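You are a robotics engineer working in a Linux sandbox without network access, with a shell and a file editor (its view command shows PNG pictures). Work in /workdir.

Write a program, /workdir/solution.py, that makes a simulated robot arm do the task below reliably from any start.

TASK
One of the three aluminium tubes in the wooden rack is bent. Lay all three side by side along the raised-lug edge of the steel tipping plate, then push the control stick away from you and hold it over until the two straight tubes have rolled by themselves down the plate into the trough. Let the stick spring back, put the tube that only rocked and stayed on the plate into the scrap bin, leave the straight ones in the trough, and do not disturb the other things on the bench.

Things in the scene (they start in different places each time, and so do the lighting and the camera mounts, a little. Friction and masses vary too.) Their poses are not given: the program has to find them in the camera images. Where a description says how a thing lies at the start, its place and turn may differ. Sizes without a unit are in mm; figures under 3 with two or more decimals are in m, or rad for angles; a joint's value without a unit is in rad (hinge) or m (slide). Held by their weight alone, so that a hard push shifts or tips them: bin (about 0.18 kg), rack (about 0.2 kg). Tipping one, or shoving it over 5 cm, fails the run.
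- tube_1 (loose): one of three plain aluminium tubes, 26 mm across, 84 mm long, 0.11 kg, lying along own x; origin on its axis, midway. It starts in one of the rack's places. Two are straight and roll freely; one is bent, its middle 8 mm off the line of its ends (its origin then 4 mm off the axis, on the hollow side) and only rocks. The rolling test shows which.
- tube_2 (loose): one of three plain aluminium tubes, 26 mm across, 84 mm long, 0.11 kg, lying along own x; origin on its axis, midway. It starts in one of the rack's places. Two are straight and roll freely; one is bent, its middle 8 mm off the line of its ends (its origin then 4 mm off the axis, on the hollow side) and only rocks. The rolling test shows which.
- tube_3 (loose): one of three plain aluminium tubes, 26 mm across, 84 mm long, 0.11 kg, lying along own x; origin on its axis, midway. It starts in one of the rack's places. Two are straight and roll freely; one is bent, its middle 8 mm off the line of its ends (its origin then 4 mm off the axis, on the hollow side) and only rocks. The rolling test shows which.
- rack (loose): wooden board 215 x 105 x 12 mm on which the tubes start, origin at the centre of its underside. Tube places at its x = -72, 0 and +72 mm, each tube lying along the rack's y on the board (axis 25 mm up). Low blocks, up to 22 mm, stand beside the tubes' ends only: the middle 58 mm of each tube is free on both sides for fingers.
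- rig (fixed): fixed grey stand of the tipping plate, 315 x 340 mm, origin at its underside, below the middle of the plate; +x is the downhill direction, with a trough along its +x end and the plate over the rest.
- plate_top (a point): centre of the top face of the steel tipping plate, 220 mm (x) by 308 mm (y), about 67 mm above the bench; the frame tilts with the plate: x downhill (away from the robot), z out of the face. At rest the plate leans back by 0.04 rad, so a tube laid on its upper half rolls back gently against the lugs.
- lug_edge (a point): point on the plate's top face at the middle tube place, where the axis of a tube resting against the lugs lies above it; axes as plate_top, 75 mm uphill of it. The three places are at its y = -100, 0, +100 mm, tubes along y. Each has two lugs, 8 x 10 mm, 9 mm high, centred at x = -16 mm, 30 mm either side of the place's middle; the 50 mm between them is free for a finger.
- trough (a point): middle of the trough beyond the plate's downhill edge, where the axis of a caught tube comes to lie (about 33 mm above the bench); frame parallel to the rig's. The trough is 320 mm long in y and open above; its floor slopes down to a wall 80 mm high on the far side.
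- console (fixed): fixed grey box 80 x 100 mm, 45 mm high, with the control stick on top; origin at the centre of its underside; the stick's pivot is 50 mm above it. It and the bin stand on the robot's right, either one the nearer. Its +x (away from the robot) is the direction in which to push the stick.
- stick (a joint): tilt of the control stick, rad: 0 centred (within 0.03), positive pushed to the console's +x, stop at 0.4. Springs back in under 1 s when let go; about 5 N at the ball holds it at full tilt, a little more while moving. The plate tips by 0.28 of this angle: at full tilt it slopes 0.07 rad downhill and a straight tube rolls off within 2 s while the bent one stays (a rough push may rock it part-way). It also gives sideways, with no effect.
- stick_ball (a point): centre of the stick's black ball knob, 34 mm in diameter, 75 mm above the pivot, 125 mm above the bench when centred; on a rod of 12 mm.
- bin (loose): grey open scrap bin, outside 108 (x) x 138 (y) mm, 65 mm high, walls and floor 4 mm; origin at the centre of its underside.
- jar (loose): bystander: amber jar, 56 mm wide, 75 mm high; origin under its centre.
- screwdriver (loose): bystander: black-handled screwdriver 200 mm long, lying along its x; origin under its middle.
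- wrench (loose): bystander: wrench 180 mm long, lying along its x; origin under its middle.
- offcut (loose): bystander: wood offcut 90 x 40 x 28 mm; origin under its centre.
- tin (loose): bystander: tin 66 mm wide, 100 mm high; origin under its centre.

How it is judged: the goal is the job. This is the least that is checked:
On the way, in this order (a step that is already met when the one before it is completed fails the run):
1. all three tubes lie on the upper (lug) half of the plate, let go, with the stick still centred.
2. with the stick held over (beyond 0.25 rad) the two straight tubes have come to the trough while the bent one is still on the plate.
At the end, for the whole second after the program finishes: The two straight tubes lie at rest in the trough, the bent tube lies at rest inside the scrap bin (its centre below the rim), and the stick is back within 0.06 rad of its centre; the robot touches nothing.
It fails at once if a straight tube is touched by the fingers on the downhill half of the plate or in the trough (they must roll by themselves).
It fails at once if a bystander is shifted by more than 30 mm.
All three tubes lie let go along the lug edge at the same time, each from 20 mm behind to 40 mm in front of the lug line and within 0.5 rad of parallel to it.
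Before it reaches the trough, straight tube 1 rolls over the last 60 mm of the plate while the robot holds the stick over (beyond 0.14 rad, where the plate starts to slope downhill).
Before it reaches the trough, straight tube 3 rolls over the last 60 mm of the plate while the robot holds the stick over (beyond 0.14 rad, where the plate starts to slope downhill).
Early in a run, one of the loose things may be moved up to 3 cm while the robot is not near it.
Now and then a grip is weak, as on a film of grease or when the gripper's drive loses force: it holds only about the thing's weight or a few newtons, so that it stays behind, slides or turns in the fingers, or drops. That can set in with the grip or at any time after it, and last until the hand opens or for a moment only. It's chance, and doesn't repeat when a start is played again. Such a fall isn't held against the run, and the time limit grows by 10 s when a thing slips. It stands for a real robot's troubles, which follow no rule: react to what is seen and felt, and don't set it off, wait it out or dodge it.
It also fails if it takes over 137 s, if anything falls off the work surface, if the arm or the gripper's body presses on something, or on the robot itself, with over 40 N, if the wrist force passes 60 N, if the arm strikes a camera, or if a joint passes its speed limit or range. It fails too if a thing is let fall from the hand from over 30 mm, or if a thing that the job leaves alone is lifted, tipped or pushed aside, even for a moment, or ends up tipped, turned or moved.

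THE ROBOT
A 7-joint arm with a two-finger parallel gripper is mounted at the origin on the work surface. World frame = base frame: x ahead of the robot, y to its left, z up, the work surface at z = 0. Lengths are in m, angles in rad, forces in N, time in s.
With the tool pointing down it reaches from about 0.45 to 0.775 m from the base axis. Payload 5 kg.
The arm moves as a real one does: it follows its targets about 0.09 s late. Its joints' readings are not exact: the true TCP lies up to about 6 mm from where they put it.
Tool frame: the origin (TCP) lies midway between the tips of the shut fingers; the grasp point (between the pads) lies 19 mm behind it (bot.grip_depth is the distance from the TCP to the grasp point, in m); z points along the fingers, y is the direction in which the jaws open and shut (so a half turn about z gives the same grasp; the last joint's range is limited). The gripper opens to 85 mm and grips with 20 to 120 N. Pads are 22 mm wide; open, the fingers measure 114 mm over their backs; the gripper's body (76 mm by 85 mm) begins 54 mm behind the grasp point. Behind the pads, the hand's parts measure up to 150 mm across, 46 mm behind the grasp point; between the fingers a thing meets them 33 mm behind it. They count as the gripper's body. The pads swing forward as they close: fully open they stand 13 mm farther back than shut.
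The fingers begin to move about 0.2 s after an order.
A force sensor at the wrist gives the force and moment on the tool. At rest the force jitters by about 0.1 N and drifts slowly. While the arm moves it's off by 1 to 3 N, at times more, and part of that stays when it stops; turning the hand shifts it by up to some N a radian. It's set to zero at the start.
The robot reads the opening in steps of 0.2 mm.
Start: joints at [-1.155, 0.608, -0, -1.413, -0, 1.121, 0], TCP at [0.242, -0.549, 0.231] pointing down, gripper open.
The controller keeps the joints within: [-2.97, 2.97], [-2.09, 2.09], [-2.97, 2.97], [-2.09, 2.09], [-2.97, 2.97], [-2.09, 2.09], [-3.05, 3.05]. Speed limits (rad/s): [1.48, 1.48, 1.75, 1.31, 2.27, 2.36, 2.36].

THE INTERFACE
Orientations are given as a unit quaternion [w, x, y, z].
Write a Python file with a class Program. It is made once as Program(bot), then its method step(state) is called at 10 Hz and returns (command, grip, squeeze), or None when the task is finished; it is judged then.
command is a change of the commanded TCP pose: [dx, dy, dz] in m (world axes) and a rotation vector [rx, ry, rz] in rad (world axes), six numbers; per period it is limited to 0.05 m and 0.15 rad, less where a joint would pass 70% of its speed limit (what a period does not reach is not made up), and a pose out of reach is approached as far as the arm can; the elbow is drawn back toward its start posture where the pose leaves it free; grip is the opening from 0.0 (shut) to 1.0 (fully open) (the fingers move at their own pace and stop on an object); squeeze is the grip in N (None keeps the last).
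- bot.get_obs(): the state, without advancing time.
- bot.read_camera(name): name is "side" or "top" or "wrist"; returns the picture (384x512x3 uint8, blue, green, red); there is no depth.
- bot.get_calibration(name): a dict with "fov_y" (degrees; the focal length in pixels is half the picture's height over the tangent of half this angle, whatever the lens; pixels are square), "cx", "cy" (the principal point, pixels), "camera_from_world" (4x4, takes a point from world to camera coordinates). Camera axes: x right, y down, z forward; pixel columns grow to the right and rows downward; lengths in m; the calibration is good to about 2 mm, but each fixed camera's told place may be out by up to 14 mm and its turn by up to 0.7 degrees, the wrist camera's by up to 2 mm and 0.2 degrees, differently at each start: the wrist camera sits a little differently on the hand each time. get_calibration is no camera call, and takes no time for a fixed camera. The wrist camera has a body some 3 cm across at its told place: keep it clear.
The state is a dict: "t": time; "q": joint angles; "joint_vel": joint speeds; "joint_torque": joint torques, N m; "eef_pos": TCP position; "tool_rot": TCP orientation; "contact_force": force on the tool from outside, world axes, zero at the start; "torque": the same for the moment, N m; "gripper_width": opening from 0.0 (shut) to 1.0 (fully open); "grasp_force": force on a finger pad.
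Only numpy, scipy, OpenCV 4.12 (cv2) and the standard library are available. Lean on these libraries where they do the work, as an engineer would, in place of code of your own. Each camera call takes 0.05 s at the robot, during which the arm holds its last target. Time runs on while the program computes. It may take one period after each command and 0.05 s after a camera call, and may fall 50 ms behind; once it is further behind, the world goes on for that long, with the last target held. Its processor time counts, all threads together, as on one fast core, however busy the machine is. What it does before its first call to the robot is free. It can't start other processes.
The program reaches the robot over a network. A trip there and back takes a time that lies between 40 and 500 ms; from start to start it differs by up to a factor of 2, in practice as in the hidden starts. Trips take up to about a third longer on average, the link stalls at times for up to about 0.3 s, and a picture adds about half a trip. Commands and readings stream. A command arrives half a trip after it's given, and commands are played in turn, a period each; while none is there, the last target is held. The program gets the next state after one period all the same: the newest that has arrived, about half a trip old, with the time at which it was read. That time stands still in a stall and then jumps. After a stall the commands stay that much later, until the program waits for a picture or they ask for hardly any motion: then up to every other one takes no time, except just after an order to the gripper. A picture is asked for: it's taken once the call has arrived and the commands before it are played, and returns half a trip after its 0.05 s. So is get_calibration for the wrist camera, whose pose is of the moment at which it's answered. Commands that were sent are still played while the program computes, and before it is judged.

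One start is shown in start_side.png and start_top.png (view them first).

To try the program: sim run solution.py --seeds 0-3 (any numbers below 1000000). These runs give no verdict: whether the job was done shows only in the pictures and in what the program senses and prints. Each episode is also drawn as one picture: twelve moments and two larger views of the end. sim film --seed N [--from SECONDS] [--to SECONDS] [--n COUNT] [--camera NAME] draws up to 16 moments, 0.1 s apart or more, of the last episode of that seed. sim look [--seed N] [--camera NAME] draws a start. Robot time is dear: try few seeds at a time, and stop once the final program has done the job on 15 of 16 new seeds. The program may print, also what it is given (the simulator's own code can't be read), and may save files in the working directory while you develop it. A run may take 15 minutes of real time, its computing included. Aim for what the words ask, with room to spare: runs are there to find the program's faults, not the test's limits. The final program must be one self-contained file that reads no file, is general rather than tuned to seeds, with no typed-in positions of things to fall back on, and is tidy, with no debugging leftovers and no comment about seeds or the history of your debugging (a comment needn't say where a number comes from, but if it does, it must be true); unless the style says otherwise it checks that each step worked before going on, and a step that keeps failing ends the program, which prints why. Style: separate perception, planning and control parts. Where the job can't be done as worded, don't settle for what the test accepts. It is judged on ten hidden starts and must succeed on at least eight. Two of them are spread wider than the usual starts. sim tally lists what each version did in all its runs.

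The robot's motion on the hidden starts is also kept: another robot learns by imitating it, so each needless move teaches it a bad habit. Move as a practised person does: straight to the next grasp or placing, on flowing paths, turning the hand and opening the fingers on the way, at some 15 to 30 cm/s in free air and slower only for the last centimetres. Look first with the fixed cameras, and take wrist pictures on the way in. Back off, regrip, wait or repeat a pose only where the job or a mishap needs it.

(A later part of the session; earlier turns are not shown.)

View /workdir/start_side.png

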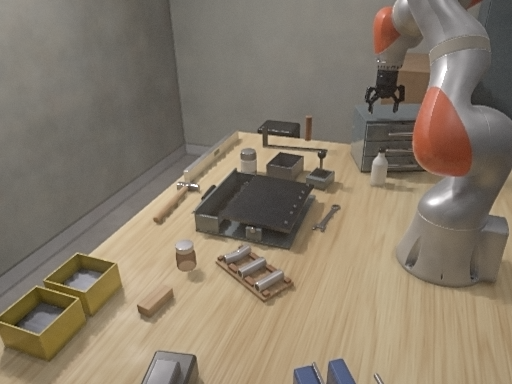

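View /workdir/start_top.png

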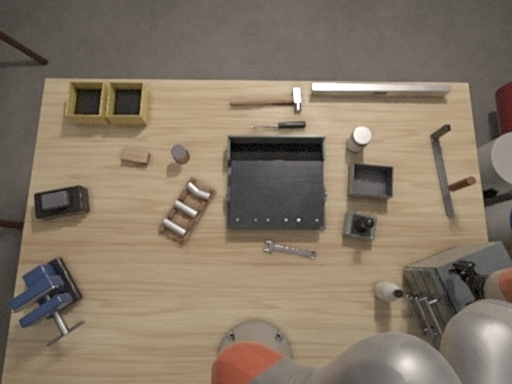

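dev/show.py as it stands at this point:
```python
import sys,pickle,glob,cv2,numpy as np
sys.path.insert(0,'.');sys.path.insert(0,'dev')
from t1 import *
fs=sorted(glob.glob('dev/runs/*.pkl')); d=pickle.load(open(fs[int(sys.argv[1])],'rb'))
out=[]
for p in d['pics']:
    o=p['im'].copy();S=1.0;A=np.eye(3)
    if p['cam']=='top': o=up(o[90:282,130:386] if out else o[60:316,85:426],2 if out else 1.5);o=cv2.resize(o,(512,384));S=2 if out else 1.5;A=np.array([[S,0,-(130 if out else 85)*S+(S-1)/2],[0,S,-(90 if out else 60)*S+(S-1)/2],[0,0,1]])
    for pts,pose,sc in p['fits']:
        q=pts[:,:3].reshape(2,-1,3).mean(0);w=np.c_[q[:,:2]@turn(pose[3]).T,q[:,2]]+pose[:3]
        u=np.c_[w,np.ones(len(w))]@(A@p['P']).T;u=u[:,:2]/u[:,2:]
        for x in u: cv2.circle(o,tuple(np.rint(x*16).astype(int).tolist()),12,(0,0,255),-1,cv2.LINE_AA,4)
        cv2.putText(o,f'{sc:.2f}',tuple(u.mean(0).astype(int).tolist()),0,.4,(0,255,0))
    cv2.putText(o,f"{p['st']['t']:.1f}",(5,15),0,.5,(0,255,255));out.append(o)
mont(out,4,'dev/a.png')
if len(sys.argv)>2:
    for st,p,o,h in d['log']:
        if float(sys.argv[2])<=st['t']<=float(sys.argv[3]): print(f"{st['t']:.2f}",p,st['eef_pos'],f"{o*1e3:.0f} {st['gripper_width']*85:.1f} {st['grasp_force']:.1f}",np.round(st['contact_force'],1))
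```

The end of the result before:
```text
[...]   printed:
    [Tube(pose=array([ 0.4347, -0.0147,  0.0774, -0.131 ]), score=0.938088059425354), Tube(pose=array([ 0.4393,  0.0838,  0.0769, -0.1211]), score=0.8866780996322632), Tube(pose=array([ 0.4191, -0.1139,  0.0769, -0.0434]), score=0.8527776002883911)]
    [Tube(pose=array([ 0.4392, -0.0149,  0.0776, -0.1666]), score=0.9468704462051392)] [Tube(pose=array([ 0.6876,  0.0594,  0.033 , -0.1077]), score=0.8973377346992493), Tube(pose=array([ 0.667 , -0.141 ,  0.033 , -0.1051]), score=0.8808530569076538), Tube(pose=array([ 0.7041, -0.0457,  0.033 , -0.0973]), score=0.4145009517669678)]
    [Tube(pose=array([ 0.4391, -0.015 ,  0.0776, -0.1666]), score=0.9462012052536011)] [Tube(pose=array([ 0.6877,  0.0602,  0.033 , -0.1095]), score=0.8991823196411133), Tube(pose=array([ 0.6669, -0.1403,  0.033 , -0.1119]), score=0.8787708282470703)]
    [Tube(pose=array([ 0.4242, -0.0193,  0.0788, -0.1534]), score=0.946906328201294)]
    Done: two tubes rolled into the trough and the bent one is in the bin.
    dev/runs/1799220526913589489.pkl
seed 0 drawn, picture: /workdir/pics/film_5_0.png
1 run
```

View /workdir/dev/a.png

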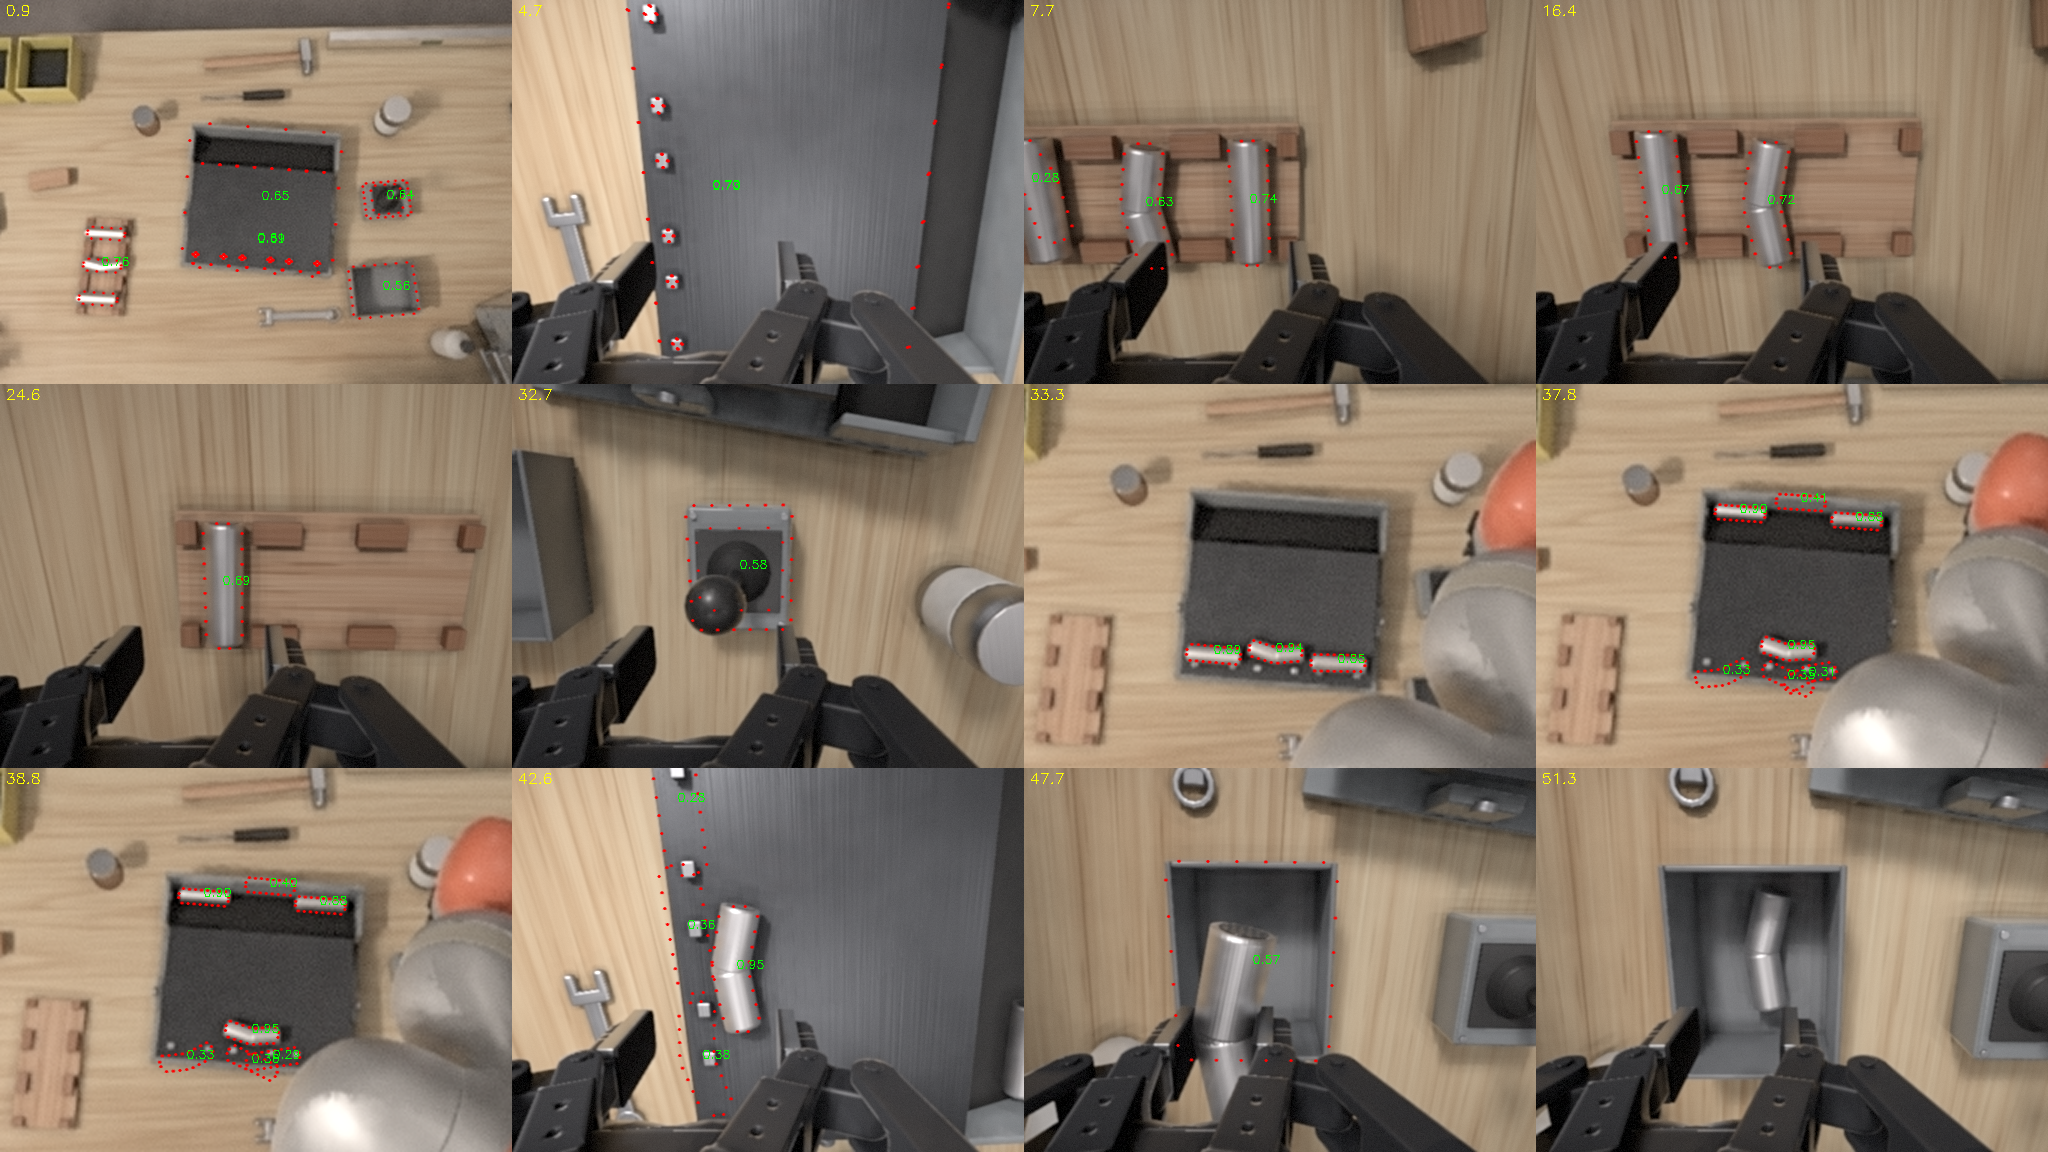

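```bash
cd /workdir; python3 dev/show.py -1 7.5 15.5;echo; python3 dev/show.py -1 33 41; echo;  python3 dev/show.py -1 47.5 52
```

View /workdir/pics/film_5_0.png

```text
7.77 [ 0.4718  0.3162  0.114  -0.0876] [0.4716 0.3165 0.118 ] 52 52.0 0.0 [-0.5 -1.7 -0.3]
7.86 [ 0.4721  0.3157  0.1053 -0.0837] [0.4716 0.3165 0.118 ] 52 52.0 0.0 [-0.6 -1.7 -0.2]
8.01 [ 0.4725  0.3152  0.091  -0.0793] [0.4716 0.3165 0.118 ] 52 52.0 0.0 [-0.6 -1.6 -0.1]
8.11 [ 0.4728  0.3148  0.0725 -0.0762] [0.4716 0.3165 0.118 ] 52 52.0 0.0 [-0.3 -1.6 -0.4]
8.20 [ 0.4729  0.3146  0.0551 -0.0748] [0.4717 0.3165 0.1179] 52 52.0 0.0 [-0.5 -1.6 -0.1]
8.31 [ 0.4729  0.3145  0.042  -0.0744] [0.4717 0.3165 0.1168] 52 52.0 0.0 [-1.  -1.6  0.7]
8.42 [ 0.4729  0.3145  0.0329 -0.0743] [0.472  0.3162 0.1122] 52 52.0 0.0 [-1.1 -1.4  1.2]
8.51 [ 0.4729  0.3145  0.0265 -0.0743] [0.4723 0.3158 0.1037] 52 52.0 0.0 [-0.9 -0.2  0.9]
8.61 [ 0.4729  0.3145  0.0222 -0.0743] [0.4727 0.3153 0.0893] 52 52.0 0.0 [-0.9 -2.3  0.1]
8.64 [ 0.4729  0.3145  0.0199 -0.0743] [0.4728 0.3152 0.0835] 52 52.0 0.0 [-0.9 -2.5  0.3]
8.79 [ 0.4729  0.3145  0.0195 -0.0743] [0.4729 0.3147 0.0574] 52 52.0 0.0 [-0.2 -1.5 -1.2]
8.91 [ 0.4729  0.3145  0.0195 -0.0743] [0.4728 0.3145 0.042 ] 0 52.0 0.0 [-0.9 -2.1 -0.6]
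9.01 [ 0.4729  0.3145  0.0195 -0.0743] [0.4729 0.3145 0.0328] 0 52.0 0.0 [-1.1 -1.6 -0.2]
9.10 [ 0.4729  0.3145  0.0195 -0.0743] [0.4729 0.3145 0.0269] 0 52.0 0.0 [-1.1 -1.4 -0.6]
9.20 [ 0.4729  0.3145  0.0195 -0.0743] [0.4729 0.3145 0.0226] 0 52.0 0.0 [-0.8 -1.8 -0.5]
9.28 [ 0.4729  0.3145  0.0195 -0.0743] [0.4729 0.3145 0.0206] 0 52.0 0.0 [-0.9 -1.2  0.1]
9.38 [ 0.4729  0.3145  0.0195 -0.0743] [0.4729 0.3145 0.0196] 0 52.0 0.0 [-0.4 -1.1 -0.3]
9.45 [ 0.4729  0.3145  0.0195 -0.0743] [0.4729 0.3145 0.0195] 0 52.0 0.0 [-0.7 -1.4 -0.2]
9.54 [ 0.4729  0.3145  0.0195 -0.0743] [0.4729 0.3145 0.0195] 0 50.6 0.0 [-0.6 -1.4 -0.3]
9.69 [ 0.4729  0.3145  0.0195 -0.0743] [0.4729 0.3145 0.0195] 0 28.8 0.0 [-0.6 -1.2 -0.2]
9.82 [ 0.4729  0.3145  0.02   -0.0743] [0.473  0.3146 0.0195] 0 24.9 23.5 [-1.  -1.6  2.8]
9.90 [ 0.4729  0.3145  0.0226 -0.0743] [0.473  0.3146 0.0195] 0 24.9 23.5 [-1.1 -1.5  2.7]
10.01 [ 0.4729  0.3145  0.0276 -0.0743] [0.473  0.3146 0.0195] 0 24.9 23.5 [-1.1 -1.7  2.9]
10.11 [ 0.4729  0.3145  0.0352 -0.0743] [0.473  0.3146 0.0195] 0 24.9 23.5 [-1.4 -1.5  2.9]
10.20 [ 0.4729  0.3144  0.0466 -0.0743] [0.473  0.3146 0.0195] 0 24.9 23.5 [-1.2 -1.7  2.9]
10.30 [ 0.4727  0.3129  0.063  -0.0744] [0.473  0.3146 0.0195] 0 24.9 23.5 [-1.  -1.5  2.3]
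10.41 [ 0.472   0.3068  0.0833 -0.0748] [0.4729 0.3145 0.0199] 0 24.9 23.1 [-1.1 -1.4 -1.9]
10.51 [ 0.4703  0.2934  0.1013 -0.0756] [0.4729 0.3145 0.022 ] 0 24.9 23.1 [-0.8 -1.4 -2. ]
10.61 [ 0.4677  0.2725  0.1127 -0.0769] [0.4728 0.3145 0.0263] 0 24.9 23.1 [-0.7 -2.  -2.4]
10.69 [ 0.4644  0.2464  0.1172 -0.0785] [0.4729 0.3145 0.032 ] 0 24.9 23.1 [-0.3 -1.4 -1.8]
10.79 [ 0.461   0.2189  0.118  -0.0802] [0.4728 0.3144 0.0417] 0 24.9 23.1 [-1.7 -2.1 -2.6]
10.88 [ 0.4575  0.1913  0.118  -0.0819] [0.4727 0.3135 0.0546] 0 24.9 23.1 [-0.4 -1.  -1.8]
11.01 [ 0.4541  0.1637  0.118  -0.0836] [0.4721 0.3081 0.0778] 0 24.9 23.1 [-0.6  0.4 -1.2]
11.12 [ 0.4506  0.1362  0.118  -0.0853] [0.4707 0.2953 0.0975] 0 24.9 23.1 [-1.3  0.  -0.1]
11.19 [ 0.4471  0.1086  0.118  -0.087 ] [0.469  0.2816 0.1075] 0 24.9 23.1 [-2.5 -4.3  1. ]
11.29 [ 0.4437  0.081   0.118  -0.0888] [0.4668 0.2633 0.1141] 0 24.9 23.1 [-1.3 -0.  -1.2]
11.36 [ 0.4402  0.0535  0.118  -0.0905] [0.4647 0.2466 0.1166] 0 24.9 23.1 [-1.  -1.3 -0.6]
11.51 [ 0.4368  0.0259  0.118  -0.0922] [0.4596 0.2055 0.118 ] 0 24.9 23.1 [-0.6 -1.4 -2.6]
11.58 [ 0.4333 -0.0017  0.118  -0.0939] [0.457  0.1848 0.118 ] 0 24.9 23.1 [-1.1 -1.1 -1.8]
11.69 [ 0.4299 -0.0293  0.118  -0.0956] [0.4533 0.1549 0.118 ] 0 24.9 23.1 [-1.  -2.5 -0.4]
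11.80 [ 0.4264 -0.0568  0.1175 -0.0973] [0.4495 0.1251 0.118 ] 0 24.9 23.1 [-0.7 -1.4 -1.1]
11.90 [ 0.4231 -0.0831  0.1149 -0.0989] [0.4461 0.0975 0.118 ] 0 24.9 23.1 [ 0.1 -2.  -1.7]
12.00 [ 0.4205 -0.1041  0.1085 -0.1002] [0.4426 0.0699 0.118 ] 0 24.9 23.1 [-0.3 -2.2 -2.1]
12.12 [ 0.419  -0.1164  0.0988 -0.101 ] [0.4386 0.0378 0.118 ] 0 24.9 23.1 [-0.5 -1.7 -1.4]
12.22 [ 0.4184 -0.1208  0.089  -0.1012] [0.4351 0.0102 0.118 ] 0 24.9 23.1 [-1.1 -1.9 -0.9]
12.28 [ 0.4183 -0.1215  0.0815 -0.1013] [ 0.4331 -0.0058  0.118 ] 0 24.9 23.1 [-1.  -0.5 -1.5]
12.38 [ 0.4183 -0.1215  0.0765 -0.1013] [ 0.4297 -0.0334  0.1179] 0 24.9 23.1 [-0.9 -1.2 -2. ]
12.50 [ 0.4183 -0.1215  0.0739 -0.1013] [ 0.4255 -0.0672  0.1163] 0 24.9 23.1 [-0.9 -0.5 -1.3]
12.60 [ 0.4183 -0.1215  0.0734 -0.1013] [ 0.4224 -0.0912  0.1121] 0 24.9 23.1 [-0.4 -1.1 -0.6]
12.71 [ 0.4183 -0.1215  0.0734 -0.1013] [ 0.42   -0.1097  0.1037] 52 24.9 23.1 [-1.  -3.4 -0.7]
12.81 [ 0.4183 -0.1215  0.0734 -0.1013] [ 0.4188 -0.1183  0.0941] 52 24.9 23.1 [-0.9 -1.9 -1.5]
12.92 [ 0.4183 -0.1215  0.0734 -0.1013] [ 0.4183 -0.1211  0.0848] 52 24.9 23.1 [-1.  -2.3 -2.3]
13.00 [ 0.4183 -0.1215  0.0739 -0.1013] [ 0.4183 -0.1214  0.0797] 52 24.9 23.1 [-0.5 -1.8 -1.5]
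13.10 [ 0.4183 -0.1215  0.0764 -0.1013] [ 0.4182 -0.1215  0.0756] 52 24.9 23.1 [-0.7 -1.  -2. ]
13.19 [ 0.4183 -0.1215  0.0813 -0.1013] [ 0.4182 -0.1215  0.0738] 52 24.9 23.1 [-0.8 -1.2 -1.5]
13.31 [ 0.4183 -0.1209  0.0885 -0.1013] [ 0.4183 -0.1215  0.0733] 52 24.9 23.1 [-0.9 -1.6 -1.5]
13.41 [ 0.4183 -0.117   0.098  -0.1011] [ 0.4183 -0.1215  0.0733] 52 27.3 0.0 [-1.1 -1.9 -0. ]
13.50 [ 0.4183 -0.1056  0.1077 -0.1007] [ 0.4183 -0.1215  0.0734] 52 40.6 0.0 [-1.1 -1.6  0. ]
13.60 [ 0.4182 -0.0856  0.1144 -0.1   ] [ 0.4183 -0.1215  0.0736] 52 51.8 0.0 [-1.2 -1.7 -0.1]
13.62 [ 0.4182 -0.0599  0.1174 -0.099 ] [ 0.4183 -0.1215  0.0737] 52 52.0 0.0 [-1.  -1.5 -0.6]
13.72 [ 0.4181 -0.0327  0.118  -0.098 ] [ 0.4183 -0.1215  0.0754] 52 52.0 0.0 [-1.  -1.3 -1. ]
13.83 [ 0.4181 -0.0054  0.118  -0.097 ] [ 0.4183 -0.1214  0.0801] 52 52.0 0.0 [-1.6 -2.  -0.7]
13.98 [ 0.418   0.0218  0.118  -0.096 ] [ 0.4183 -0.1197  0.0909] 52 52.0 0.0 [-1.2 -1.8  0.5]
14.08 [ 0.4177  0.0491  0.118  -0.095 ] [ 0.4183 -0.1138  0.1003] 52 52.0 0.0 [-1.  -2.2  0.9]
14.19 [ 0.4171  0.0763  0.118  -0.094 ] [ 0.4184 -0.0988  0.1096] 52 52.0 0.0 [-1.1 -2.6  0. ]
14.29 [ 0.4159  0.1036  0.118  -0.093 ] [ 0.4185 -0.0771  0.1151] 52 52.0 0.0 [-0.5 -1.6  0.6]
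14.39 [ 0.4141  0.1308  0.118  -0.092 ] [ 0.4186 -0.0512  0.1174] 52 52.0 0.0 [-0.3 -2.2  0.1]
14.52 [ 0.4119  0.158   0.118  -0.0909] [ 0.4185 -0.0173  0.118 ] 52 52.0 0.0 [-0.5 -0.8  0.4]
14.62 [ 0.4093  0.1851  0.118  -0.0899] [0.4184 0.0099 0.118 ] 52 52.0 0.0 [-0.9 -1.9 -0.1]
14.72 [ 0.4065  0.2122  0.118  -0.0889] [0.4182 0.0372 0.118 ] 52 52.0 0.0 [-0.7 -2.1  0. ]
14.81 [ 0.4037  0.2394  0.118  -0.0879] [0.4178 0.0622 0.118 ] 52 52.0 0.0 [-0.3 -0.7  1.1]
14.88 [ 0.401   0.2657  0.118  -0.0869] [0.4171 0.0826 0.118 ] 52 52.0 0.0 [-1.1 -2.4 -1. ]
15.02 [ 0.3987  0.2882  0.118  -0.086 ] [0.4152 0.1189 0.118 ] 52 52.0 0.0 [-1.7 -2.5 -1. ]
15.11 [ 0.397   0.3047  0.118  -0.0854] [0.4133 0.1438 0.118 ] 52 52.0 0.0 [-1.1 -0.9  0.5]
15.21 [ 0.396   0.3146  0.118  -0.085 ] [0.411 0.171 0.118] 52 52.0 0.0 [-1.2 -1.9  0.1]
15.30 [ 0.3956  0.3186  0.118  -0.0849] [0.4085 0.1958 0.118 ] 52 52.0 0.0 [-1.2 -1.7 -0.5]
15.36 [ 0.3955  0.3193  0.118  -0.0849] [0.4069 0.2117 0.118 ] 52 52.0 0.0 [-0.5 -2.2 -0.6]

33.42 [ 0.5305 -0.3136  0.1661  0.0592] [ 0.5301 -0.3144  0.17  ] 48 52.0 0.0 [-0.7 -1.3  0.1]
33.54 [ 0.5309 -0.3126  0.1577  0.0616] [ 0.5301 -0.3144  0.17  ] 48 52.0 0.0 [-1.  -1.3 -0.2]
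33.63 [ 0.5311 -0.312   0.145   0.0632] [ 0.5301 -0.3144  0.17  ] 48 52.0 0.0 [-0.9 -1.3 -0.2]
33.73 [ 0.5312 -0.3118  0.1328  0.0638] [ 0.5301 -0.3144  0.17  ] 48 52.0 0.0 [-0.9 -1.2 -0. ]
33.84 [ 0.5312 -0.3117  0.1238  0.0639] [ 0.5302 -0.3143  0.1699] 48 52.0 0.0 [-0.5 -1.6 -0. ]
33.96 [ 0.5312 -0.3117  0.1174  0.0639] [ 0.5303 -0.3141  0.1685] 48 52.0 0.0 [-0.8 -1.8  0.6]
34.06 [ 0.5312 -0.3117  0.1132  0.0639] [ 0.5307 -0.3134  0.1638] 48 47.9 0.0 [-0.  -1.7  1.1]
34.16 [ 0.5312 -0.3117  0.1109  0.0639] [ 0.5311 -0.3126  0.1544] 48 47.9 0.0 [-0.7 -2.   1.3]
34.27 [ 0.5312 -0.3117  0.1105  0.0639] [ 0.5311 -0.3121  0.1434] 48 47.9 0.0 [-0.5 -1.8  0.9]
34.37 [ 0.5317 -0.3117  0.1105  0.0639] [ 0.5312 -0.3118  0.1326] 48 47.9 0.0 [-0.6 -1.8  0.1]
34.39 [ 0.5338 -0.3116  0.1105  0.0639] [ 0.5312 -0.3118  0.1302] 48 47.9 0.1 [-1.3 -1.8 -0.5]
34.55 [ 0.5369 -0.3114  0.1105  0.0639] [ 0.5312 -0.3117  0.1183] 48 47.9 0.1 [-1.4 -1.4  0.1]
34.62 [ 0.5402 -0.3112  0.1105  0.0639] [ 0.5312 -0.3117  0.1151] 48 47.9 0.1 [-1.1 -1.4 -0.3]
34.72 [ 0.5435 -0.3109  0.1105  0.0639] [ 0.5312 -0.3117  0.112 ] 48 47.9 0.1 [-0.8 -1.5  0.1]
34.85 [ 0.5468 -0.3107  0.1105  0.0639] [ 0.5312 -0.3117  0.1108] 48 47.9 0.1 [-0.7 -1.5  0.1]
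34.89 [ 0.5501 -0.3105  0.1105  0.0639] [ 0.5312 -0.3117  0.1106] 48 47.9 0.1 [-0.9 -1.3  0.1]
35.06 [ 0.5534 -0.3103  0.1105  0.0639] [ 0.5324 -0.3116  0.1105] 48 47.9 0.5 [-1.7 -1.7  0.7]
35.17 [ 0.5567 -0.3101  0.1105  0.0639] [ 0.535  -0.3115  0.1105] 48 47.9 0.9 [-2.9 -1.6  1.4]
35.22 [ 0.56   -0.3099  0.1105  0.0639] [ 0.5365 -0.3114  0.1105] 48 47.9 1.1 [-3.3 -1.7  1.8]
35.32 [ 0.5631 -0.3097  0.1105  0.0639] [ 0.5397 -0.3112  0.1105] 48 47.9 1.3 [-3.7 -1.7  2.5]
35.46 [ 0.5652 -0.3096  0.1105  0.0639] [ 0.5444 -0.3109  0.1105] 48 47.9 1.6 [-4.5 -1.9  3.2]
35.55 [ 0.5657 -0.3095  0.1105  0.0639] [ 0.5474 -0.3108  0.1105] 48 47.9 1.8 [-4.5 -2.   3.5]
35.63 [ 0.5657 -0.3095  0.1105  0.0639] [ 0.5501 -0.3106  0.1105] 48 47.9 2.0 [-4.6 -1.7  3.4]
35.77 [ 0.5657 -0.3095  0.1105  0.0639] [ 0.5544 -0.3103  0.1105] 48 47.9 2.3 [-5.3 -2.2  4.1]
35.82 [ 0.5657 -0.3095  0.1105  0.0639] [ 0.5561 -0.3102  0.1105] 48 47.9 2.3 [-6.  -1.8  4. ]
35.91 [ 0.5657 -0.3095  0.1105  0.0639] [ 0.5591 -0.31    0.1105] 48 47.9 2.5 [-5.8 -2.3  3. ]
36.01 [ 0.5657 -0.3095  0.1105  0.0639] [ 0.5621 -0.3098  0.1104] 48 47.9 2.8 [-6.1 -1.8  1.2]
36.17 [ 0.5657 -0.3095  0.1105  0.0639] [ 0.5648 -0.3095  0.1102] 48 47.9 2.9 [-6.1 -2.  -1.9]
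36.25 [ 0.5657 -0.3095  0.1105  0.0639] [ 0.5651 -0.3096  0.1102] 48 47.9 2.8 [-6.  -2.  -2.5]
36.36 [ 0.5657 -0.3095  0.1105  0.0639] [ 0.5651 -0.3095  0.1102] 48 47.9 2.7 [-6.  -1.7 -3. ]
36.44 [ 0.5657 -0.3095  0.1105  0.0639] [ 0.5652 -0.3095  0.1102] 48 47.9 2.7 [-5.9 -1.8 -3. ]
36.54 [ 0.5657 -0.3095  0.1105  0.0639] [ 0.5652 -0.3095  0.1102] 48 47.9 2.6 [-6.  -1.7 -3.3]
36.67 [ 0.5657 -0.3095  0.1105  0.0639] [ 0.5652 -0.3095  0.1102] 48 47.9 2.4 [-5.5 -1.8 -3.3]
36.74 [ 0.5657 -0.3095  0.1105  0.0639] [ 0.5652 -0.3095  0.1102] 48 47.9 2.3 [-5.4 -1.7 -3.4]
36.85 [ 0.5657 -0.3095  0.1105  0.0639] [ 0.5652 -0.3095  0.1102] 48 47.9 2.1 [-5.  -1.8 -3.2]
36.92 [ 0.5657 -0.3095  0.1105  0.0639] [ 0.5652 -0.3095  0.1102] 48 47.9 2.6 [-5.8 -1.6 -3.3]
37.02 [ 0.5657 -0.3095  0.1105  0.0639] [ 0.5652 -0.3095  0.1103] 48 47.9 2.4 [-5.4 -1.7 -0.6]
37.11 [ 0.5657 -0.3095  0.1105  0.0639] [ 0.5653 -0.3096  0.1103] 48 47.9 2.4 [-5.6 -2.  -0.8]
37.99 [ 0.5657 -0.3095  0.1105  0.0639] [ 0.5653 -0.3096  0.1103] 48 47.9 2.4 [-5.5 -1.9 -0.5]
38.02 [ 0.5657 -0.3095  0.1105  0.0639] [ 0.5653 -0.3096  0.1103] 48 47.9 2.4 [-5.7 -1.9 -0.5]
38.12 [ 0.5651 -0.3096  0.1105  0.0639] [ 0.5653 -0.3096  0.1103] 48 47.9 2.4 [-5.5 -2.3 -0.4]
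38.95 [ 0.5621 -0.3098  0.1105  0.0639] [ 0.5653 -0.3096  0.1103] 48 47.9 2.4 [-5.4 -1.8 -0.5]
39.05 [ 0.557  -0.3101  0.1105  0.0639] [ 0.5653 -0.3096  0.1103] 48 47.9 2.4 [-5.4 -1.9 -0.3]
39.15 [ 0.5513 -0.3104  0.1105  0.0639] [ 0.5653 -0.3096  0.1103] 48 47.9 2.4 [-5.6 -1.7 -0.7]
39.23 [ 0.5457 -0.3108  0.1105  0.0639] [ 0.5653 -0.3096  0.1103] 48 47.9 2.4 [-5.7 -1.9 -0.5]
39.33 [ 0.54   -0.3112  0.1105  0.0639] [ 0.5652 -0.3096  0.1103] 48 47.9 2.3 [-5.3 -1.6 -0.6]
39.40 [ 0.5348 -0.3115  0.1105  0.0639] [ 0.5647 -0.3096  0.1103] 48 47.9 2.2 [-4.3 -2.   0.6]
39.52 [ 0.5319 -0.3117  0.1105  0.0639] [ 0.562  -0.3098  0.1104] 48 47.9 1.5 [-3.2 -1.5  2.8]
39.63 [ 0.5312 -0.3117  0.1105  0.0639] [ 0.5573 -0.3101  0.1105] 48 47.9 0.9 [-1.9 -1.5  2.1]
39.77 [ 0.5312 -0.3117  0.111   0.0639] [ 0.5499 -0.3106  0.1105] 52 47.9 0.3 [-1.6 -1.9 -0.4]
39.87 [ 0.5312 -0.3117  0.1136  0.0639] [ 0.5458 -0.3108  0.1104] 52 47.9 0.4 [-0.8 -1.6 -0.8]
39.95 [ 0.5312 -0.3117  0.1185  0.0639] [ 0.5423 -0.311   0.1104] 52 47.9 0.0 [-0.4 -1.2 -0.3]
40.04 [ 0.5312 -0.3116  0.1261  0.0638] [ 0.5375 -0.3113  0.1105] 52 47.9 0.0 [-1.6 -1.  -0.3]
40.16 [ 0.5306 -0.31    0.137   0.0625] [ 0.5334 -0.3116  0.1105] 52 47.9 0.0 [-1.1 -1.3 -0.1]
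40.27 [ 0.5282 -0.3031  0.1502  0.0572] [ 0.5316 -0.3117  0.1105] 52 47.9 0.0 [-1.2 -1.6 -0. ]
40.36 [ 0.523  -0.2882  0.1615  0.0458] [ 0.5312 -0.3117  0.1107] 52 47.9 0.0 [-0.6 -1.4 -0.2]
40.46 [ 0.5158 -0.2678  0.1677  0.0301] [ 0.5312 -0.3117  0.1123] 52 50.4 0.0 [-0.5 -1.  -0.1]
40.56 [ 0.5081 -0.2458  0.1697  0.0132] [ 0.5312 -0.3117  0.116 ] 52 52.0 0.0 [-0.3 -1.5 -0.4]
40.65 [ 0.5001 -0.223   0.17   -0.0043] [ 0.5312 -0.3116  0.1216] 52 52.0 0.0 [-0.7 -1.8  0.2]
40.76 [ 0.4918 -0.1995  0.17   -0.0224] [ 0.5308 -0.3107  0.1314] 52 52.0 0.0 [ 0.1 -2.  -0.5]
40.86 [ 0.4832 -0.175   0.17   -0.0412] [ 0.5293 -0.3064  0.1434] 52 52.0 0.0 [-0.5 -2.7  0.2]
40.92 [ 0.4742 -0.1494  0.17   -0.0608] [ 0.5271 -0.3001  0.1517] 52 52.0 0.0 [-0.4 -2.9 -0.3]

47.82 [ 0.3319 -0.307   0.1459  0.0569] [ 0.3313 -0.3074  0.15  ] 0 25.7 22.1 [-0.8 -1.6 -1. ]
47.84 [ 0.3329 -0.3064  0.137   0.0547] [ 0.3313 -0.3074  0.15  ] 0 25.7 22.1 [-0.7 -1.4 -1. ]
47.92 [ 0.334  -0.3057  0.1222  0.0525] [ 0.3313 -0.3074  0.15  ] 0 25.7 22.1 [-0.6 -1.7 -1.2]
48.08 [ 0.3347 -0.3052  0.1018  0.0508] [ 0.3313 -0.3074  0.15  ] 0 25.7 22.1 [-0.7 -1.7 -1.2]
48.16 [ 0.3351 -0.305   0.0794  0.05  ] [ 0.3313 -0.3074  0.15  ] 0 25.7 22.1 [-0.9 -1.7 -0.8]
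48.30 [ 0.3353 -0.3049  0.0605  0.0496] [ 0.3314 -0.3074  0.1493] 0 25.7 22.1 [-0.9 -1.8  0.1]
48.41 [ 0.3353 -0.3049  0.0467  0.0496] [ 0.332  -0.3071  0.1456] 0 25.7 22.1 [-0.1 -1.   0.4]
48.48 [ 0.3353 -0.3049  0.0372  0.0496] [ 0.3326 -0.3067  0.1406] 0 25.7 22.1 [-0.4 -1.4  0.6]
48.58 [ 0.3353 -0.3049  0.0307  0.0496] [ 0.3337 -0.3061  0.1284] 0 25.7 22.1 [-1.2 -1.4  1. ]
48.66 [ 0.3353 -0.3049  0.0263  0.0496] [ 0.3345 -0.3057  0.1138] 0 25.7 22.1 [-0.5 -2.8  0.2]
48.79 [ 0.3353 -0.3049  0.0239  0.0496] [ 0.3352 -0.3052  0.0855] 0 25.7 22.1 [-1.7 -1.3 -2.4]
48.86 [ 0.3353 -0.3049  0.0235  0.0496] [ 0.3353 -0.305   0.072 ] 0 25.7 22.1 [-0.8 -2.2 -1.3]
49.02 [ 0.3353 -0.3049  0.0235  0.0496] [ 0.3352 -0.3048  0.0477] 36 25.7 22.1 [-0.1 -2.  -1.6]
49.11 [ 0.3353 -0.3049  0.0235  0.0496] [ 0.3352 -0.3048  0.0385] 36 25.7 22.1 [-0.3 -2.  -1.7]
49.18 [ 0.3353 -0.3049  0.0235  0.0496] [ 0.3352 -0.3048  0.0331] 36 25.7 22.1 [-1.2 -1.3 -1.6]
49.28 [ 0.3353 -0.3049  0.0238  0.0496] [ 0.3353 -0.3048  0.0279] 36 25.7 22.1 [-0.8 -1.4 -1.4]
49.39 [ 0.3353 -0.3049  0.0258  0.0496] [ 0.3352 -0.3048  0.0247] 36 25.7 22.1 [-0.6 -1.5 -1.5]
49.51 [ 0.3353 -0.3049  0.03    0.0496] [ 0.3352 -0.3048  0.0236] 36 25.7 22.1 [-0.6 -1.7 -1.3]
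49.61 [ 0.3353 -0.3049  0.0365  0.0496] [ 0.3353 -0.3048  0.0234] 36 25.7 22.1 [-0.5 -1.5 -1. ]
49.69 [ 0.3353 -0.3049  0.0462  0.0496] [ 0.3353 -0.3048  0.0234] 36 31.6 0.0 [-0.5 -1.6 -0. ]
49.82 [ 0.3353 -0.3049  0.0602  0.0496] [ 0.3353 -0.3048  0.0235] 36 35.9 0.0 [-0.7 -1.5 -0. ]
49.92 [ 0.3353 -0.3049  0.0793  0.0496] [ 0.3353 -0.3048  0.024 ] 36 35.9 0.0 [-0.6 -1.5 -0.7]
50.02 [ 0.3353 -0.3049  0.0998  0.0496] [ 0.3353 -0.3048  0.0261] 36 35.9 0.0 [-0.4 -1.4 -0.4]
50.09 [ 0.3353 -0.3049  0.1158  0.0496] [ 0.3353 -0.3048  0.029 ] 36 35.9 0.0 [ 0.1 -1.  -1.3]
50.16 [ 0.3353 -0.3049  0.1255  0.0496] [ 0.3353 -0.3048  0.0327] 36 35.9 0.0 [-0.9 -1.2 -0.6]
50.26 [ 0.3353 -0.3049  0.1293  0.0496] [ 0.3353 -0.3048  0.0405] 36 35.9 0.0 [-0.6 -1.2 -0.3]
50.38 [ 0.3353 -0.3049  0.13    0.0496] [ 0.3353 -0.3048  0.0533] 36 35.9 0.0 [-0.1 -1.7 -1.5]
50.52 [ 0.3353 -0.3049  0.13    0.0496] [ 0.3353 -0.3049  0.0759] 36 35.9 0.0 [-1.2 -1.5 -1.6]
50.62 [ 0.3353 -0.3049  0.13    0.0496] [ 0.3354 -0.305   0.0957] 36 35.9 0.0 [-1.8 -0.5  0.9]
```

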